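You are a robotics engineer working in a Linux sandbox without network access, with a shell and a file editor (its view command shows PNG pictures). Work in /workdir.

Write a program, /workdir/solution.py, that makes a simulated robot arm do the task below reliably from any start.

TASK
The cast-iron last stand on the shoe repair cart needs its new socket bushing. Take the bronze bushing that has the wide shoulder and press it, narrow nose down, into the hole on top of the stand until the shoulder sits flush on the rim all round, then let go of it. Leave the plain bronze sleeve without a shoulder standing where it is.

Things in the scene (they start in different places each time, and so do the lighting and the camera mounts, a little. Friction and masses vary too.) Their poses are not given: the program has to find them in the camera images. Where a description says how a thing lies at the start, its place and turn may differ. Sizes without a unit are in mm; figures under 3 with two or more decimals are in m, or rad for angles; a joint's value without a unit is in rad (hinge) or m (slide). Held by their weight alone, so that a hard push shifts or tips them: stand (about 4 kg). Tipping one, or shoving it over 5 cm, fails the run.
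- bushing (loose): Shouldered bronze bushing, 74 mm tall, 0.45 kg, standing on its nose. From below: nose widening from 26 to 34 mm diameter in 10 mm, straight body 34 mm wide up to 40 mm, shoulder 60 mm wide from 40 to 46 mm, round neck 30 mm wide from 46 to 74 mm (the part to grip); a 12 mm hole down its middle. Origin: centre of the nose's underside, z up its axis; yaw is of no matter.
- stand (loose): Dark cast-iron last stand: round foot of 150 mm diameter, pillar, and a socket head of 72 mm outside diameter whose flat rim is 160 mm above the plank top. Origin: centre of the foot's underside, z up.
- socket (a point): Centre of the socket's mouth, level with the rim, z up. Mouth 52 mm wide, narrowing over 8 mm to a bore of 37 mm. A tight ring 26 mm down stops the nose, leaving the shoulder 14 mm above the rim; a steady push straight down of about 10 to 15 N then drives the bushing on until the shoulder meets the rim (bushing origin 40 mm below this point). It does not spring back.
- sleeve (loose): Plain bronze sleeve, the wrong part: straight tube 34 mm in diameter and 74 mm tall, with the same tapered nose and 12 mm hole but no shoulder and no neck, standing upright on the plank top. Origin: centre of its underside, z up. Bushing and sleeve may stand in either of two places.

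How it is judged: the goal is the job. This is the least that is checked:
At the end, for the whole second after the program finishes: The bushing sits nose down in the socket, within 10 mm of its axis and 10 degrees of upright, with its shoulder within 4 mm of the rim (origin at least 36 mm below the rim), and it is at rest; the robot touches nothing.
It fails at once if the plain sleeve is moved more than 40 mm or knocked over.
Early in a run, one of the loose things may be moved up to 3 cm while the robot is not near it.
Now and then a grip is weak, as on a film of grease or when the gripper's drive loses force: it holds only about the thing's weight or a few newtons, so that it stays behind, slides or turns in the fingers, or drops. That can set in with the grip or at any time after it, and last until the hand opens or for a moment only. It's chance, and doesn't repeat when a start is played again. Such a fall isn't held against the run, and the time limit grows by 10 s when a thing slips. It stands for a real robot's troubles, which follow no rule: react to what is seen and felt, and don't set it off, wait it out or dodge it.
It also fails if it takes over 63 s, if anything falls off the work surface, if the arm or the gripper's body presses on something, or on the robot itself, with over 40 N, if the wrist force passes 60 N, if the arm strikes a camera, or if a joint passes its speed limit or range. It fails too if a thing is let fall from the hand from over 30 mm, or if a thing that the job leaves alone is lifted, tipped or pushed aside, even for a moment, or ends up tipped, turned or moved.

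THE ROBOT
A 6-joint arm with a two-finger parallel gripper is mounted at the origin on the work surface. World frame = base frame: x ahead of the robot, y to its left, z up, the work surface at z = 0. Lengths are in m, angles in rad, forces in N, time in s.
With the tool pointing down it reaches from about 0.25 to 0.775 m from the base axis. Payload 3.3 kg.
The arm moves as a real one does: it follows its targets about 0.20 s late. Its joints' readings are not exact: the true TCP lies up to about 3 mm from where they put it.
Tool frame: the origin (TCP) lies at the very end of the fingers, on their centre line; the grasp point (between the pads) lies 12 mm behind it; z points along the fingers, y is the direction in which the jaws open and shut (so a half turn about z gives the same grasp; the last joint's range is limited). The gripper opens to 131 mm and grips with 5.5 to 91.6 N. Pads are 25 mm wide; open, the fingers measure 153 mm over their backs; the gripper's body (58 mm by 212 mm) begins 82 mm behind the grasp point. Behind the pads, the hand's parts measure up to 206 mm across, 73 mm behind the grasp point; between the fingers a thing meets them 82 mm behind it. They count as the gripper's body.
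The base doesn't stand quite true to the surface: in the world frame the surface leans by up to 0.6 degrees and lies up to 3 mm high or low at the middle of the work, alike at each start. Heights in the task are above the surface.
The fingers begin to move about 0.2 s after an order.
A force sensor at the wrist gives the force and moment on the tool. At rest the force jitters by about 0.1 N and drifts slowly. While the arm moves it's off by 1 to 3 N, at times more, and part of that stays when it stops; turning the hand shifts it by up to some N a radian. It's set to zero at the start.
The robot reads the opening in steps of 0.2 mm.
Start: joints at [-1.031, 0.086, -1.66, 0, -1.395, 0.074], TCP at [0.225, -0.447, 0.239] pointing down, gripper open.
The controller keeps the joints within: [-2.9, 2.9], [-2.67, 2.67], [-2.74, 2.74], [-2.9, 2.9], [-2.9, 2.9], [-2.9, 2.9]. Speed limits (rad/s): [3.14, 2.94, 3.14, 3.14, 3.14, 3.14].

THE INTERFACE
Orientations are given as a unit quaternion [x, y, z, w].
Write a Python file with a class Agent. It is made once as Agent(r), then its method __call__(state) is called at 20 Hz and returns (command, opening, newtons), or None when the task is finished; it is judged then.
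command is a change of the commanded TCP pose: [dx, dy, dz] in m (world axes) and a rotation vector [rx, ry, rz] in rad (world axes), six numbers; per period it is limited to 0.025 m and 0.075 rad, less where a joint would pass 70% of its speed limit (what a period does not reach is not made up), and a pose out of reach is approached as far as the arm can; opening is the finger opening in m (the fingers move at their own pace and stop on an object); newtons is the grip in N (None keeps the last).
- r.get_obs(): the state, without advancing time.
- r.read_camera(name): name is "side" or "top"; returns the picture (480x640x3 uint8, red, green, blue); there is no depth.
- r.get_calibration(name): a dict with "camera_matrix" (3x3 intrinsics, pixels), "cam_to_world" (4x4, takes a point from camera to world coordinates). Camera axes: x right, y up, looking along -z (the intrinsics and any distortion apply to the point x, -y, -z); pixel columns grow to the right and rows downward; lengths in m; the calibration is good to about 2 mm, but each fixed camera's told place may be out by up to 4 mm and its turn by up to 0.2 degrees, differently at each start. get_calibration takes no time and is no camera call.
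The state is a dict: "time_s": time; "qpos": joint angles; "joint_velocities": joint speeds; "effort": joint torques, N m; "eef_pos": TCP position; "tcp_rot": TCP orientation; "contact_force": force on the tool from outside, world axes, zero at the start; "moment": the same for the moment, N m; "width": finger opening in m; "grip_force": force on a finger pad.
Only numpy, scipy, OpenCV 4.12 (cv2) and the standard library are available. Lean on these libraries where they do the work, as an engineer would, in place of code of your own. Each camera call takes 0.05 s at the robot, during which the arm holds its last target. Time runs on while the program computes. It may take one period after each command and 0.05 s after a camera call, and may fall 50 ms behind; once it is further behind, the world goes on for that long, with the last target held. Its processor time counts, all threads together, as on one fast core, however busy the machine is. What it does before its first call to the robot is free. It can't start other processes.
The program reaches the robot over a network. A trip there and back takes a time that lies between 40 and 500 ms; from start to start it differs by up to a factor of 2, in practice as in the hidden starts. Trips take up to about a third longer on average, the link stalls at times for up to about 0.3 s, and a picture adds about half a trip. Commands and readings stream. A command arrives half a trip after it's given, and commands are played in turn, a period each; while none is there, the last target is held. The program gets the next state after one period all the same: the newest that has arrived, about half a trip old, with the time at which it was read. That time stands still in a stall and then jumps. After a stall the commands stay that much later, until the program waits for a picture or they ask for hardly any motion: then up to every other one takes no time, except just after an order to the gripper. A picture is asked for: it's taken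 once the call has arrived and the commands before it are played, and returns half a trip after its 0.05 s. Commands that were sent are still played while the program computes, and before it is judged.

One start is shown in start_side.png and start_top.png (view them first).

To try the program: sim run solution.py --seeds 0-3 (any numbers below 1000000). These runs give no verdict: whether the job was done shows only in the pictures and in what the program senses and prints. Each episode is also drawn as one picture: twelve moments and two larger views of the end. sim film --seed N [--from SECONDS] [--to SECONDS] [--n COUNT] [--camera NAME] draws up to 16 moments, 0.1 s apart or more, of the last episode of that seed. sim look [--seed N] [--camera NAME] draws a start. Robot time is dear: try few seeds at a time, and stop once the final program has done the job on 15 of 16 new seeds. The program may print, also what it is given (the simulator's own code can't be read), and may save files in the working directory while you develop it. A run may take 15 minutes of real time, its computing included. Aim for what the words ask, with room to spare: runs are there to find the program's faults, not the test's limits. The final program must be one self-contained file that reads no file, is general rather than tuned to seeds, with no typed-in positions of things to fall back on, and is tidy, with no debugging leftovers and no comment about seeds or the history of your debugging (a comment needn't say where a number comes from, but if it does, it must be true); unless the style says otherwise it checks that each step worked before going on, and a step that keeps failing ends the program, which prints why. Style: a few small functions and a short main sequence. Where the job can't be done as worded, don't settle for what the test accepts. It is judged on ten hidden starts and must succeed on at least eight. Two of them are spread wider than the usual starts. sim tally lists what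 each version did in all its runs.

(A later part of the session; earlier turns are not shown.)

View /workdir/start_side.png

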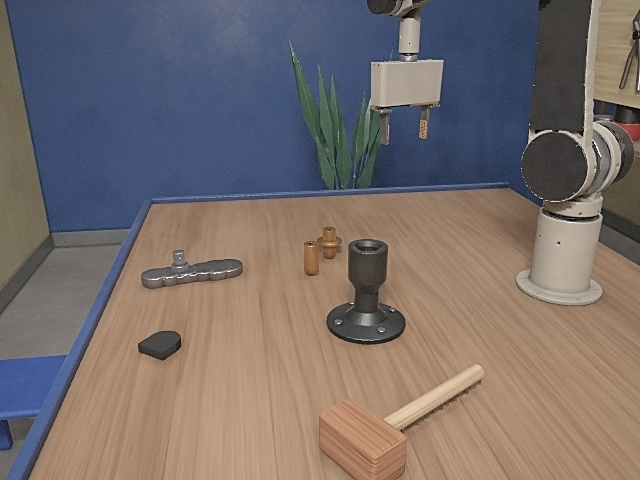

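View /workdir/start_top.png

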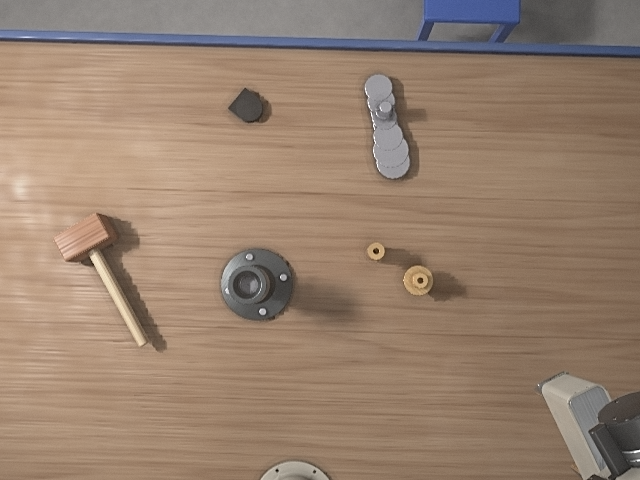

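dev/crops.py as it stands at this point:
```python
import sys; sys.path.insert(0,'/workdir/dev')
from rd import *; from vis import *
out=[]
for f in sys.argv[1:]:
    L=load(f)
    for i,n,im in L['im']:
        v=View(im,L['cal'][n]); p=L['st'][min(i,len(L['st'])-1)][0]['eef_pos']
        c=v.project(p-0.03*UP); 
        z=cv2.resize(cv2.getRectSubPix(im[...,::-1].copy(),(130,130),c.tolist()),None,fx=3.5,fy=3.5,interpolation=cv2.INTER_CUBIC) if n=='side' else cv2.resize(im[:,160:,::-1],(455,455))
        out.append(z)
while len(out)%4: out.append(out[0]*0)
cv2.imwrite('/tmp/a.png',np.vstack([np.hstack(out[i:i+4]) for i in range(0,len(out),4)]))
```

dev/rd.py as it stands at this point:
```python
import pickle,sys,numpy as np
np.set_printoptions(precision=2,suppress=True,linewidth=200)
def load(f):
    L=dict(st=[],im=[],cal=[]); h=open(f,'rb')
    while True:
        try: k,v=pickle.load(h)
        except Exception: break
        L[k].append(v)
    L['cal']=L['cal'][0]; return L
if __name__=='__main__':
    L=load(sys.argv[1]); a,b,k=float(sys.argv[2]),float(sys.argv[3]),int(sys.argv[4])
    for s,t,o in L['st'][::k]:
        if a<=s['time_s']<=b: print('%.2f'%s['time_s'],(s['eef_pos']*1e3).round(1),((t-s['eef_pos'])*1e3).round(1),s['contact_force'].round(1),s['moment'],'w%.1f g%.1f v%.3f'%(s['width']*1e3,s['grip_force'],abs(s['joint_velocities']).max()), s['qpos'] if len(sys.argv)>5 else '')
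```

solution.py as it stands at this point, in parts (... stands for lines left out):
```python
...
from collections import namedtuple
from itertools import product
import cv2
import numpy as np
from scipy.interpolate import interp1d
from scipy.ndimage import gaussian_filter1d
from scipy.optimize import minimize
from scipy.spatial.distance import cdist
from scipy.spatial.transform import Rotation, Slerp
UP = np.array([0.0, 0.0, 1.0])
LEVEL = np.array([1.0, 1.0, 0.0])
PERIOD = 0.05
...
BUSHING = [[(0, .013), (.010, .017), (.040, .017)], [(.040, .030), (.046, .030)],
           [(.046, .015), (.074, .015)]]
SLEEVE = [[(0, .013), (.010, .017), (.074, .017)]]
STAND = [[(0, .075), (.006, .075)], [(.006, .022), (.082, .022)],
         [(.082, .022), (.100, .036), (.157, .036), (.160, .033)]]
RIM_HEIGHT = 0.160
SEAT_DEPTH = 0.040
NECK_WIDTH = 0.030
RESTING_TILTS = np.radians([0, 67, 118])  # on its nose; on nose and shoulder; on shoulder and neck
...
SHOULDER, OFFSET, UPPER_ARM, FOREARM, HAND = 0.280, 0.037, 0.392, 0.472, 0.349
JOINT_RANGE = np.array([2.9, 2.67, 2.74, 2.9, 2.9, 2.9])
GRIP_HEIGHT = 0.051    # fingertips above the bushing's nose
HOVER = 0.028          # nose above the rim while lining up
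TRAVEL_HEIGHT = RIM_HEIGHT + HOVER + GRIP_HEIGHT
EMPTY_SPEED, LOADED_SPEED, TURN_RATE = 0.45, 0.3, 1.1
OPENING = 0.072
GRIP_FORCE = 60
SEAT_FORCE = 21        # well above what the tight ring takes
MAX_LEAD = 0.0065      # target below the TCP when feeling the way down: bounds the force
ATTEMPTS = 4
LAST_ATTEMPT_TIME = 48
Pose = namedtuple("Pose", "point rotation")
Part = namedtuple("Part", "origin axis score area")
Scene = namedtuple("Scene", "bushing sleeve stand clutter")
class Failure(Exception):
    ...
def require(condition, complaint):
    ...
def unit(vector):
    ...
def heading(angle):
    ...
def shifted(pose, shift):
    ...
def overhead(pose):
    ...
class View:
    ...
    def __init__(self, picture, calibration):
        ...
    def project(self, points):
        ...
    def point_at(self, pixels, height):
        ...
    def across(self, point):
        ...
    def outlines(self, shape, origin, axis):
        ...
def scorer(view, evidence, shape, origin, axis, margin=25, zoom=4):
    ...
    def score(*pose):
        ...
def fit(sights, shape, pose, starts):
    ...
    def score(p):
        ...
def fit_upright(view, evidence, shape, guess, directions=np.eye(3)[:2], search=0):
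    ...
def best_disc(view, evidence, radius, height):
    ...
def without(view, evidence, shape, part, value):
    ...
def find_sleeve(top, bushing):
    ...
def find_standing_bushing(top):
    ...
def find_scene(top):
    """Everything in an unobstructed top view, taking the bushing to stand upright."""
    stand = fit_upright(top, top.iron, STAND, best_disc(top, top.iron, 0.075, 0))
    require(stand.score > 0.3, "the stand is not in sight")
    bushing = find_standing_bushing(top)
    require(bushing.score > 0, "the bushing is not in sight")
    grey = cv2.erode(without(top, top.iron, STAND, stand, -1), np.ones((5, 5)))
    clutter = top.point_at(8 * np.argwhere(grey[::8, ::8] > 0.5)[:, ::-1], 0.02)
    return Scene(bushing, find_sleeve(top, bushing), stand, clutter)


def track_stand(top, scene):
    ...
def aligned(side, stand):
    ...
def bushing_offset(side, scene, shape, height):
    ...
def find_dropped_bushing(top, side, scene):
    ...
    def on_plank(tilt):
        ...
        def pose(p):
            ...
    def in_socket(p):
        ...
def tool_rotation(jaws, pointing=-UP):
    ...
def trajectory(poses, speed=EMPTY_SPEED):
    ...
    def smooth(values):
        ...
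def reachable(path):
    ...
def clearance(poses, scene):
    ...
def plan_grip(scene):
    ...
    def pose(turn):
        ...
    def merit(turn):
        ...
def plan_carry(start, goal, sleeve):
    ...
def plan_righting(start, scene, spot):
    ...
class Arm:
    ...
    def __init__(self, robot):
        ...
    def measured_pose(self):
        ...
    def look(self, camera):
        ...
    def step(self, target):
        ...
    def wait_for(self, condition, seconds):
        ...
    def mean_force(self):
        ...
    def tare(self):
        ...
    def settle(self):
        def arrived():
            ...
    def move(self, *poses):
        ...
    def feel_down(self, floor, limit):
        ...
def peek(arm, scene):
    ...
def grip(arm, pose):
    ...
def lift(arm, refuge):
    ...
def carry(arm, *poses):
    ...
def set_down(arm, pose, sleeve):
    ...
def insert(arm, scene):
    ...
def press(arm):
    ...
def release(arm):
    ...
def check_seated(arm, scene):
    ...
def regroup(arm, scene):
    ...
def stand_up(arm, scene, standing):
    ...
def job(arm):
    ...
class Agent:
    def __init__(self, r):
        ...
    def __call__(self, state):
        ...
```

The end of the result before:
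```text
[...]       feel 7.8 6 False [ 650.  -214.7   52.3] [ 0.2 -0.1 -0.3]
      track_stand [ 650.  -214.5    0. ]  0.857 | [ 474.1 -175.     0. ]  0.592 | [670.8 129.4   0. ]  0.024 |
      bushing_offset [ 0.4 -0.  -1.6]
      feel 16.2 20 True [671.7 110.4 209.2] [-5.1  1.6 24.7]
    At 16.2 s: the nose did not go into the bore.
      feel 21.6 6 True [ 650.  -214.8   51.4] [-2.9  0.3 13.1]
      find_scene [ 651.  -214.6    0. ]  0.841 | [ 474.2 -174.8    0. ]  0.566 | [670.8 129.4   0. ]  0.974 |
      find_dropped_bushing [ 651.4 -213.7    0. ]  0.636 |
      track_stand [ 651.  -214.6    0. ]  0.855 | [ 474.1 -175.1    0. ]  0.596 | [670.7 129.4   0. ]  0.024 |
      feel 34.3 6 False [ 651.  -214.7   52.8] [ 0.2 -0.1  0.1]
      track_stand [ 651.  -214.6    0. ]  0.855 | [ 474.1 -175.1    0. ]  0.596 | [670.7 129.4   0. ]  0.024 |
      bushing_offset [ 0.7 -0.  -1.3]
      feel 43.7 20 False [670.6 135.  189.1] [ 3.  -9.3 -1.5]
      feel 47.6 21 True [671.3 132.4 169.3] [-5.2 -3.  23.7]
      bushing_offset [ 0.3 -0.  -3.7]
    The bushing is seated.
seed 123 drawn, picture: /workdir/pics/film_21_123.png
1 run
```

```bash
cd /workdir; sim film --seed 114 --from 3 --to 8.5 --n 12 --camera side; sim film --seed 123 --from 3 --to 8.5 --n 12 --camera top; python3 -c "
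import cv2,glob,numpy as np
cv2.imwrite('/tmp/b.png',np.vstack([cv2.imread(glob.glob(f'pics/part_*_{s}.png')[0]) for s in (114,123)]))"; python3 dev/crops.py dev/L_4468313427.pkl;  python3 dev/rd.py dev/L_4514445014.pkl 42 45 3
```

View /tmp/b.png

View /tmp/a.png

```text
picture: /workdir/pics/part_2_114.png
picture: /workdir/pics/part_3_123.png
42.12 [670.2 136.1 210. ] [-0.2  0.3 -6.5] [ 0.3  0.  -3.6] [0.03 0.   0.  ] w29.2 g60.0 v0.028 
42.27 [670.2 136.1 207.7] [-0.1  0.3 -6.1] [ 0.1  0.  -4.2] [ 0.03 -0.    0.  ] w29.2 g60.0 v0.030 
42.42 [670.2 136.  205.6] [-0.1  0.4 -6.4] [ 0.2  0.  -4.2] [0.03 0.   0.  ] w29.2 g60.0 v0.025 
42.58 [670.2 136.  203.8] [-0.1  0.3 -6.5] [ 0.2  0.1 -3.9] [ 0.03 -0.    0.  ] w29.2 g60.0 v0.023 
42.73 [670.2 136.1 201.8] [-0.1  0.3 -6.4] [ 0.2  0.1 -4.1] [ 0.03 -0.01 -0.  ] w29.2 g60.0 v0.031 
42.87 [670.2 136.2 199.7] [-0.1  0.2 -6.5] [ 0.6 -0.4 -3.9] [-0.11 -0.01  0.01] w29.2 g60.0 v0.026 
43.02 [670.2 136.2 198.1] [-0.1  0.2 -6.5] [ 0.5 -2.8 -2.2] [-0.67 -0.07  0.01] w29.2 g60.0 v0.023 
43.17 [670.4 136.1 196.2] [-0.3  0.1 -6.5] [ 1.1 -5.3 -0.4] [-1.29 -0.18  0.01] w29.2 g60.0 v0.030 
43.32 [670.5 135.6 194.3] [-0.4  0.2 -6.5] [ 1.5 -6.7  0.7] [-1.7  -0.29  0.03] w29.2 g60.0 v0.024 
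43.47 [670.7 135.3 192.8] [-0.6  0.1 -5. ] [ 1.9 -8.   1.7] [-2.06 -0.32  0.02] w29.2 g60.0 v0.022 
43.62 [670.7 135.  191.1] [-0.6 -0.2 -3.3] [ 2.4 -8.2 -2. ] [-2.21 -0.43  0.02] w29.2 g60.0 v0.032 
43.77 [670.6 134.8 188.8] [-0.4 -0.6 -2.6] [ 3.2 -9.5 -1.6] [-2.41 -0.71  0.04] w29.2 g60.0 v0.008 
43.92 [670.6 134.8 188.5] [-0.3 -1.1 -4.7] [ 3.2 -9.5 -1.4] [-2.42 -0.7   0.04] w29.2 g60.0 v0.003 
44.08 [670.6 134.8 188.2] [-0.2 -1.7 -6.5] [ 3.2 -9.5 -1.4] [-2.45 -0.69  0.04] w29.2 g60.0 v0.013 
44.23 [670.6 134.9 186.9] [-0.  -2.4 -6.5] [  3.  -10.   -1.2] [-2.51 -0.68  0.04] w29.2 g60.0 v0.027 
44.38 [670.6 134.4 184.5] [ 0.  -2.4 -6.3] [ 2.7 -8.6 -1.8] [-2.14 -0.6   0.03] w29.2 g60.0 v0.028 
44.52 [670.7 134.  183.5] [-0.1 -2.5 -6.5] [ 0.4 -7.7  7.1] [-1.95  0.04  0.03] w29.2 g60.0 v0.006 
44.67 [671.  133.8 183. ] [-0.3 -2.7 -6.4] [-1.2 -7.  12.2] [-1.73  0.46  0.02] w29.2 g60.0 v0.024 
44.82 [671.1 133.5 181.6] [-0.5 -2.8 -5.8] [-1.7 -5.7 12.3] [-1.45  0.48  0.  ] w29.2 g60.0 v0.027 
44.95 [671.1 133.3 180.7] [-0.5 -2.8 -5.6] [-1.5 -4.8 11.2] [-1.17  0.46  0.  ] w29.2 g60.0 v0.014
```

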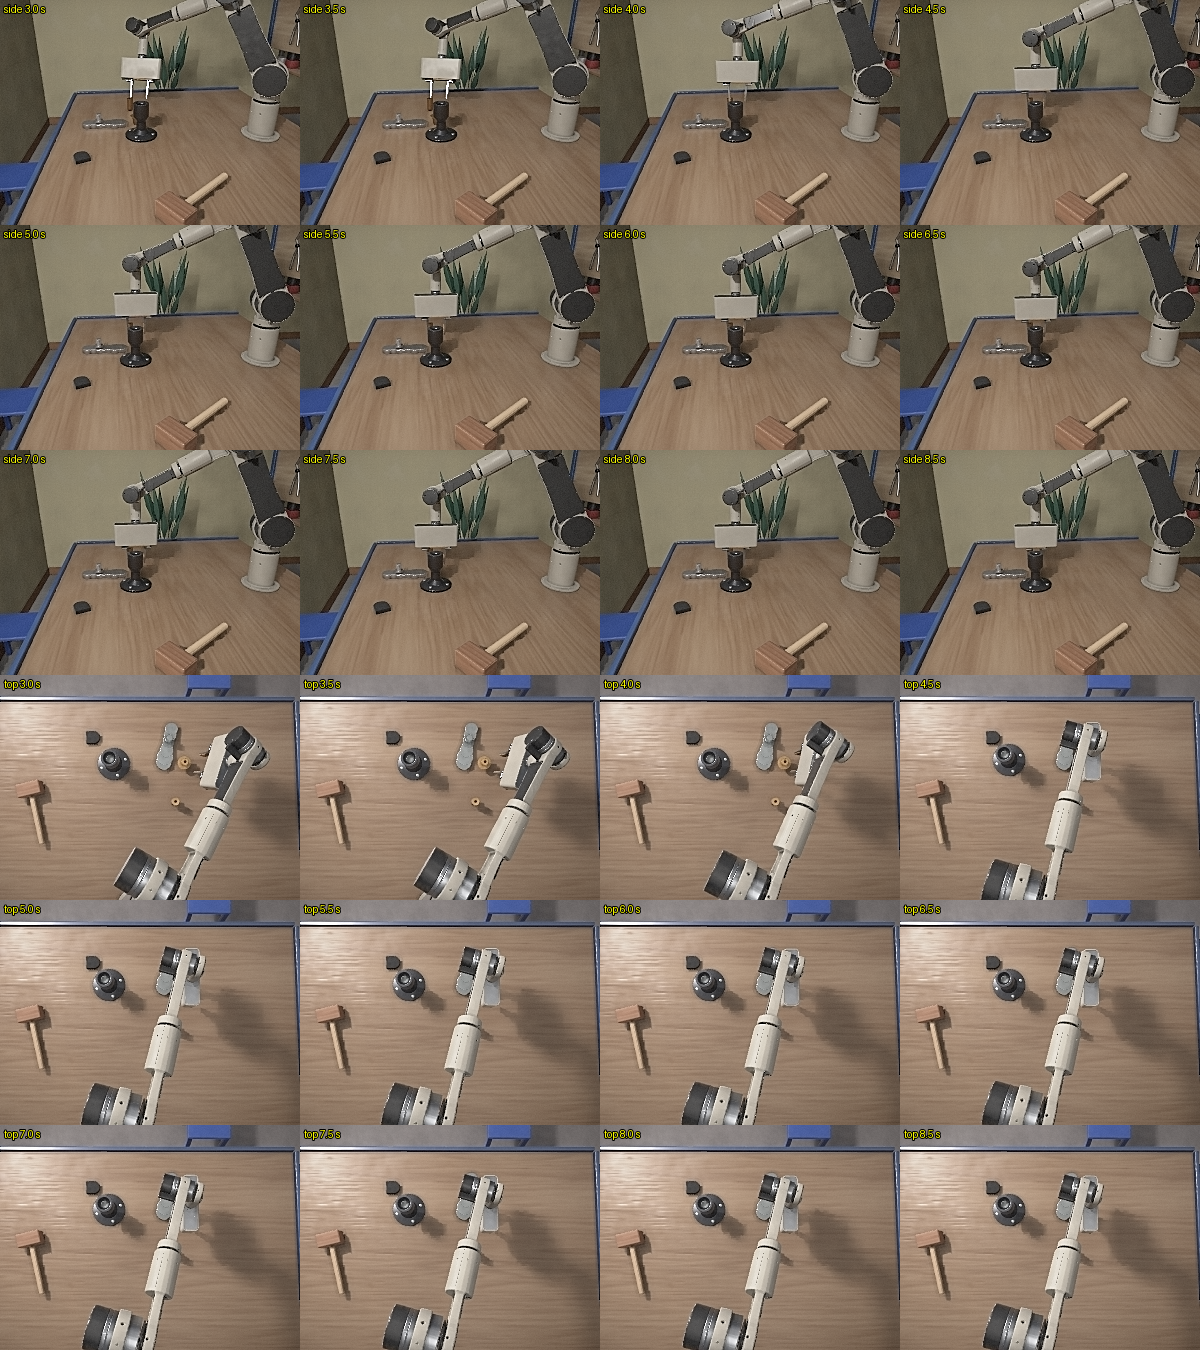

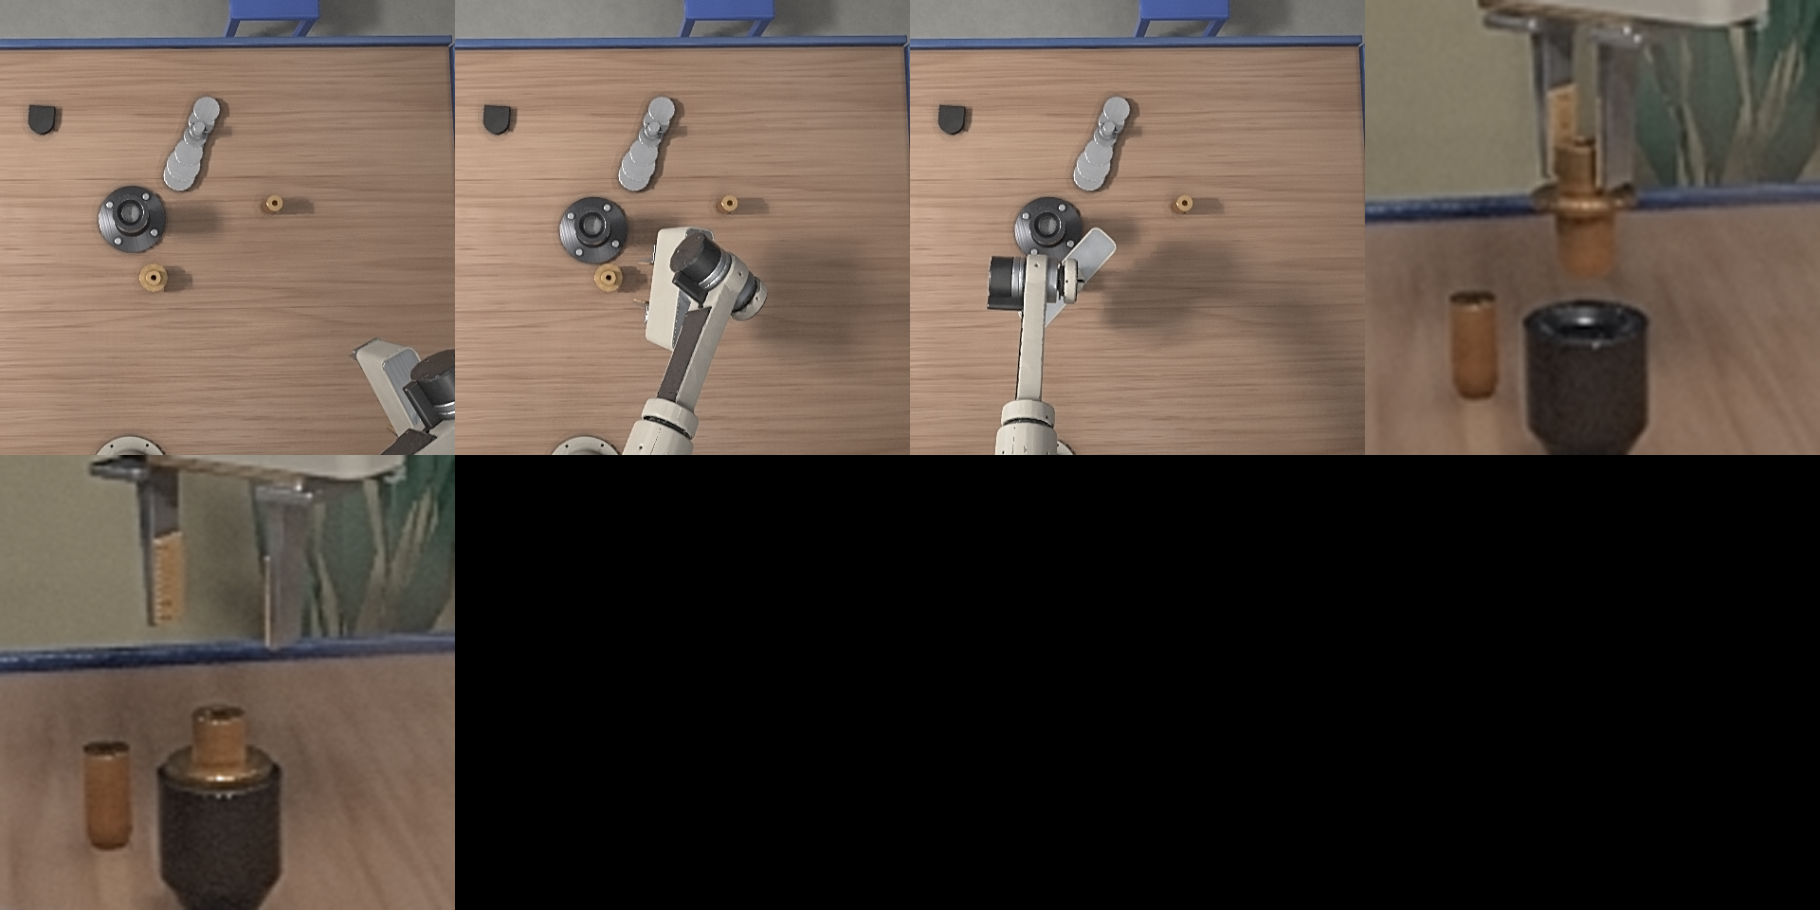

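```bash
cd /workdir; python3 - <<'E'
s=open('solution.py').read()
a="""    stand = fit_upright(top, top.iron, STAND, best_disc(top, top.iron, 0.075, 0))
    require(stand.score > 0.3,"""
assert a in s
s=s.replace(a,"""    metal = np.maximum(top.iron, top.bronze)  # the bushing may be covering the stand's head
    stand = fit_upright(top, top.iron, STAND, best_disc(top, metal, 0.075, 0))
    require(stand.score > 0.1,""")
open('solution.py','w').write(s)
E
python3 /tmp/t4.py | head -2; sim run solution.py --seeds 2000-2007
```

```text
[[0.692 0.356 0.689 0.072 0.137 0.405 0.434 0.03  0.026 0.025 1.   ]
 [0.731 0.481 0.831 0.082 0.138 0.413 0.458 0.031 0.026 0.035 1.   ]
seed 2000: ran (59.01 s, 1.29 s of it while the program computed)
  peaks (forces smoothed over 0.04 s; joint_speed as a share of its limit): {'wrist_N': 37.75, 'joint_speed': 0.41}
  printed:
    At 10.0 s: the bushing stayed behind.
    At 30.3 s: the bushing slipped out of the fingers.
    The bushing is seated.
seed 2001: ran (24.14 s, 0.35 s of it while the program computed)
  peaks (forces smoothed over 0.04 s; joint_speed as a share of its limit): {'wrist_N': 33.42, 'joint_speed': 0.35}
  printed:
    The bushing is seated.
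seed 2002: ran (43.7 s, 0.84 s of it while the program computed)
  peaks (forces smoothed over 0.04 s; joint_speed as a share of its limit): {'wrist_N': 34.16, 'joint_speed': 0.4}
  printed:
    At 10.0 s: the bushing stayed behind.
    The bushing is seated.
seed 2003: ran (26.78 s, 0.38 s of it while the program computed)
  peaks (forces smoothed over 0.04 s; joint_speed as a share of its limit): {'wrist_N': 33.77, 'joint_speed': 0.38}
  printed:
    The bushing is seated.
seed 2004: ran (24.52 s, 0.3 s of it while the program computed)
  peaks (forces smoothed over 0.04 s; joint_speed as a share of its limit): {'wrist_N': 30.41, 'joint_speed': 0.38}
  printed:
    The bushing is seated.
seed 2005: ran (26.42 s, 0.39 s of it while the program computed)
  peaks (forces smoothed over 0.04 s; joint_speed as a share of its limit): {'wrist_N': 34.5, 'joint_speed': 0.38}
  printed:
    The bushing is seated.
seed 2006: ran (24.07 s, 0.36 s of it while the program computed)
  peaks (forces smoothed over 0.04 s; joint_speed as a share of its limit): {'wrist_N': 31.67, 'joint_speed': 0.4}
  printed:
    The bushing is seated.
seed 2007: ran (24.63 s, 0.39 s of it while the program computed)
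  peaks (forces smoothed over 0.04 s; joint_speed as a share of its limit): {'wrist_N': 34.1, 'joint_speed': 0.41}
  printed:
    The bushing is seated.
seed 2000 drawn, picture: /workdir/pics/film_29_2000.png
seed 2001 drawn, picture: /workdir/pics/film_29_2001.png
seed 2002 drawn, picture: /workdir/pics/film_29_2002.png
seed 2003 drawn, picture: /workdir/pics/film_29_2003.png
seed 2004 drawn, picture: /workdir/pics/film_29_2004.png
seed 2005 drawn, picture: /workdir/pics/film_29_2005.png
seed 2006 drawn, picture: /workdir/pics/film_29_2006.png
seed 2007 drawn, picture: /workdir/pics/film_29_2007.png
8 run
```

```bash
cd /workdir; cat > dev/ends.py <<'E'
import cv2,sys,numpy as np
o=[cv2.resize(cv2.imread(f)[840:1060,780:1000],None,fx=2.2,fy=2.2,interpolation=cv2.INTER_CUBIC) for f in sys.argv[1:]]
while len(o)%4:o.append(o[0]*0)
cv2.imwrite('/tmp/a.png',np.vstack([np.hstack(o[i:i+4]) for i in range(0,len(o),4)]))
E
python3 dev/ends.py pics/film_29_200*.png; sim film --seed 2000 --from 26 --to 41 --n 16 --camera side; sim film --seed 2002 --from 8 --to 23 --n 16 --camera side; cp pics/part_*_2000.png /tmp/b.png; cp pics/part_*_2002.png /tmp/c.png
```

View /tmp/a.png

View /tmp/b.png

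View /tmp/c.png

```text
picture: /workdir/pics/part_4_2000.png
picture: /workdir/pics/part_5_2002.png
```

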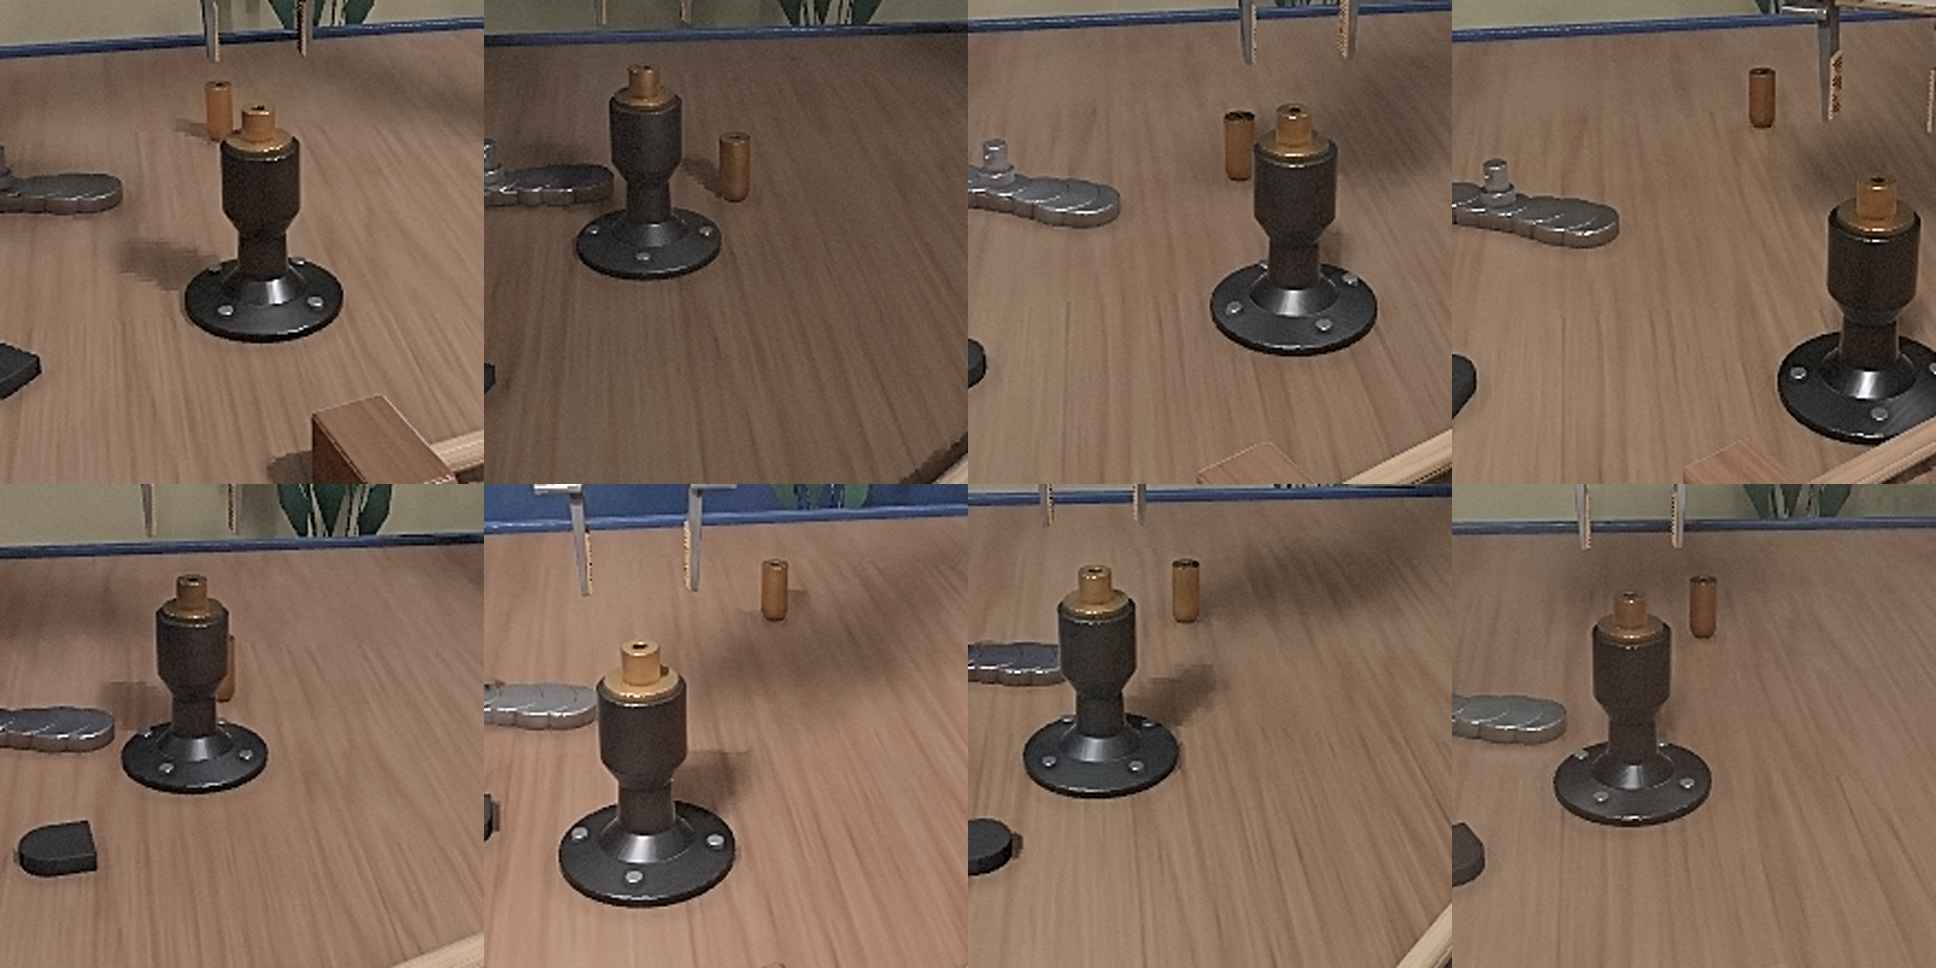

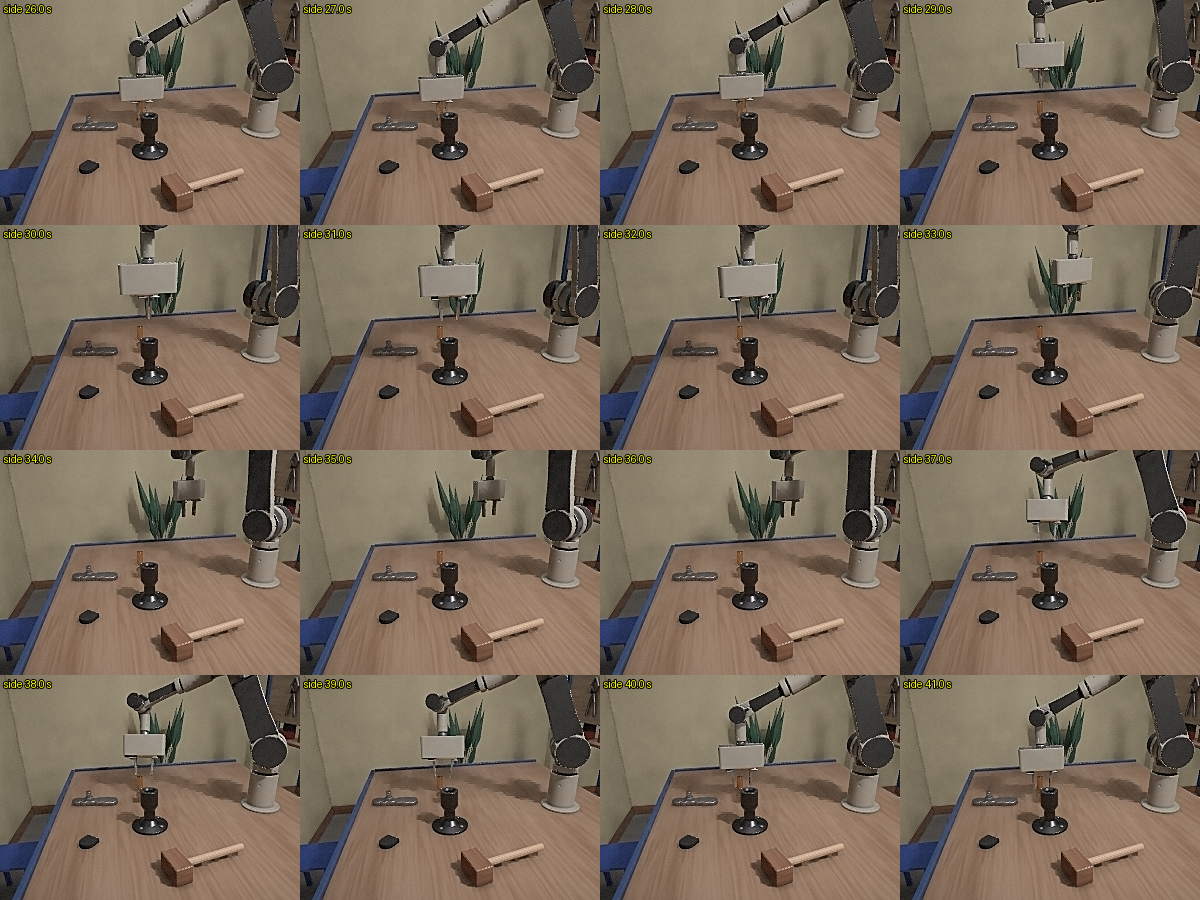

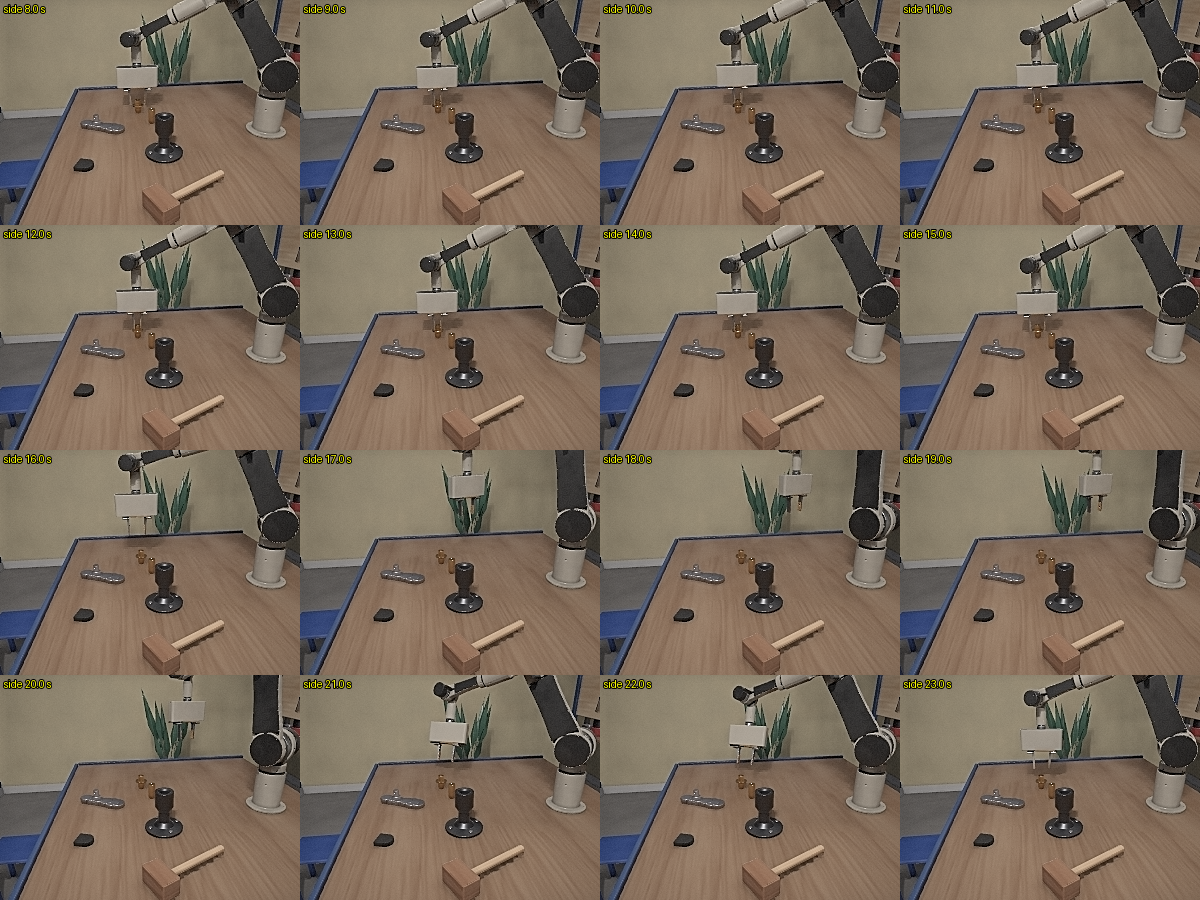

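```bash
cd /workdir; sim run solution.py --seeds 2008-2015; python3 dev/ends.py pics/film_*_200[89].png pics/film_*_201[0-5].png
```

View /tmp/a.png

```text
seed 2008: ran (23.53 s, 0.27 s of it while the program computed)
  peaks (forces smoothed over 0.04 s; joint_speed as a share of its limit): {'wrist_N': 29.96, 'joint_speed': 0.39}
  printed:
    The bushing is seated.
seed 2009: ran (27.32 s, 0.36 s of it while the program computed)
  peaks (forces smoothed over 0.04 s; joint_speed as a share of its limit): {'wrist_N': 35.1, 'joint_speed': 0.4}
  printed:
    The bushing is seated.
seed 2010: ran (24.73 s, 0.38 s of it while the program computed)
  peaks (forces smoothed over 0.04 s; joint_speed as a share of its limit): {'wrist_N': 31.03, 'joint_speed': 0.39}
  printed:
    The bushing is seated.
seed 2011: ran (24.22 s, 0.29 s of it while the program computed)
  peaks (forces smoothed over 0.04 s; joint_speed as a share of its limit): {'wrist_N': 34.2, 'joint_speed': 0.43}
  printed:
    The bushing is seated.
seed 2012: ran (27.09 s, 0.29 s of it while the program computed)
  peaks (forces smoothed over 0.04 s; joint_speed as a share of its limit): {'wrist_N': 31.96, 'joint_speed': 0.37}
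  printed:
    The bushing is seated.
seed 2013: ran (25.66 s, 0.24 s of it while the program computed)
  peaks (forces smoothed over 0.04 s; joint_speed as a share of its limit): {'wrist_N': 30.37, 'joint_speed': 0.34}
  printed:
    The bushing is seated.
seed 2014: ran (23.93 s, 0.33 s of it while the program computed)
  peaks (forces smoothed over 0.04 s; joint_speed as a share of its limit): {'wrist_N': 30.51, 'joint_speed': 0.36}
  printed:
    The bushing is seated.
seed 2015: ran (26.84 s, 0.4 s of it while the program computed)
  peaks (forces smoothed over 0.04 s; joint_speed as a share of its limit): {'wrist_N': 35.59, 'joint_speed': 0.4}
  printed:
    The bushing is seated.
seed 2008 drawn, picture: /workdir/pics/film_37_2008.png
seed 2009 drawn, picture: /workdir/pics/film_37_2009.png
seed 2010 drawn, picture: /workdir/pics/film_37_2010.png
seed 2011 drawn, picture: /workdir/pics/film_37_2011.png
seed 2012 drawn, picture: /workdir/pics/film_37_2012.png
seed 2013 drawn, picture: /workdir/pics/film_37_2013.png
seed 2014 drawn, picture: /workdir/pics/film_37_2014.png
seed 2015 drawn, picture: /workdir/pics/film_37_2015.png
8 run
```

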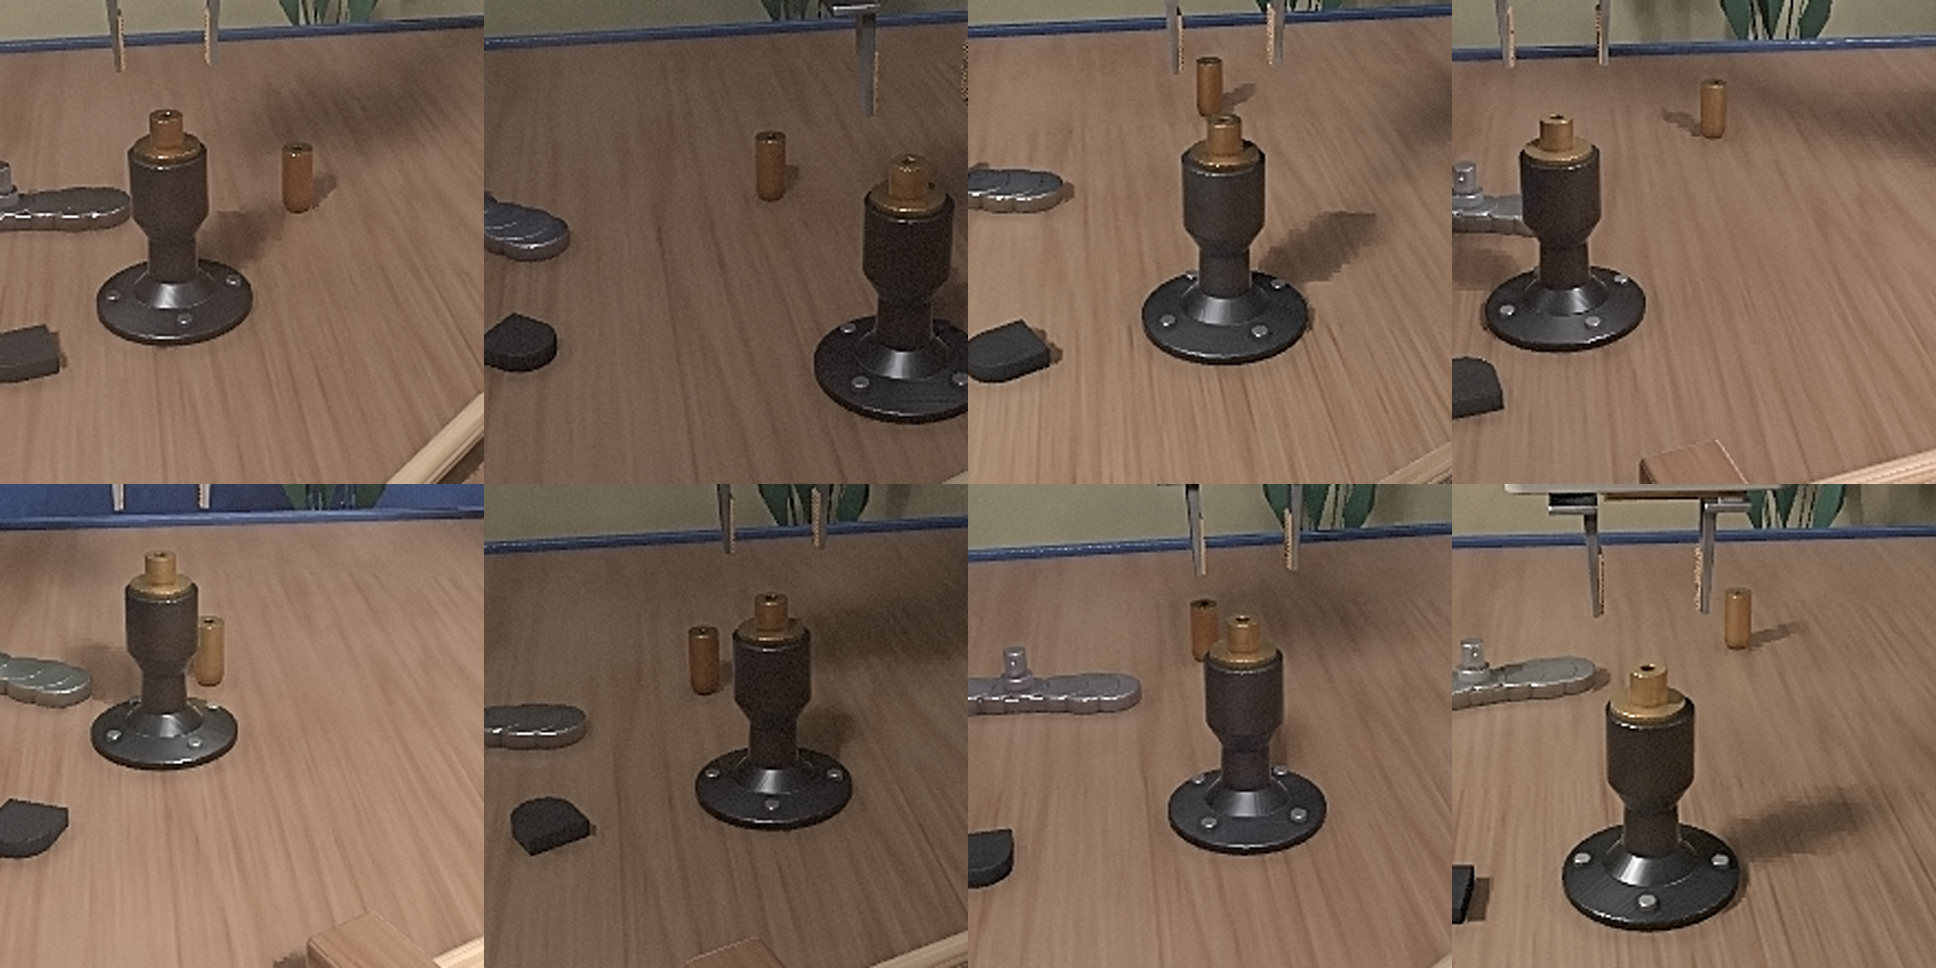

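```bash
cd /workdir; sim tally; grep -n "print(\|open(\|seed" solution.py; wc -l solution.py
```

```text
version 1, dev/probe.py: 2 runs, on seeds 0-1; peak wrist force 0 N, highest fall 0 mm, largest shift of a thing to be left alone 0 mm
version 2, dev/run.py: 1 runs, on seeds 1; peak wrist force 28 N, highest fall 0 mm, largest shift of a thing to be left alone 0 mm
version 3, dev/run.py: 7 runs, on seeds 4-10; peak wrist force 51 N, highest fall 3 mm, largest shift of a thing to be left alone 0 mm
version 4, dev/run.py: 4 runs, on seeds 7-10; peak wrist force 0 N, highest fall 0 mm, largest shift of a thing to be left alone 0 mm
version 5, dev/run.py: 2 runs, on seeds 9-10; peak wrist force 40 N, highest fall 0 mm, largest shift of a thing to be left alone 0 mm
version 6, dev/run.py: 2 runs, on seeds 11-12; peak wrist force 34 N, highest fall 168 mm, largest shift of a thing to be left alone 0 mm
version 7, dev/run.py: 1 runs, on seeds 120; peak wrist force 32 N, highest fall 0 mm, largest shift of a thing to be left alone 0 mm
version 8, dev/run.py: 1 runs, on seeds 114; peak wrist force 33 N, highest fall 9 mm, largest shift of a thing to be left alone 0 mm
version 9, dev/run.py: 1 runs, on seeds 123; peak wrist force 35 N, highest fall 0 mm, largest shift of a thing to be left alone 0 mm
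version 10, solution.py as it stands: 16 runs, on seeds 2000-2015; peak wrist force 38 N, highest fall 0 mm, largest shift of a thing to be left alone 0 mm
547:            print("The bushing is seated.")
550:            print(f"At {arm.state['time_s']:.1f} s: {why}.")
553:    print("Giving up: no attempts or time left.")
563 solution.py
```

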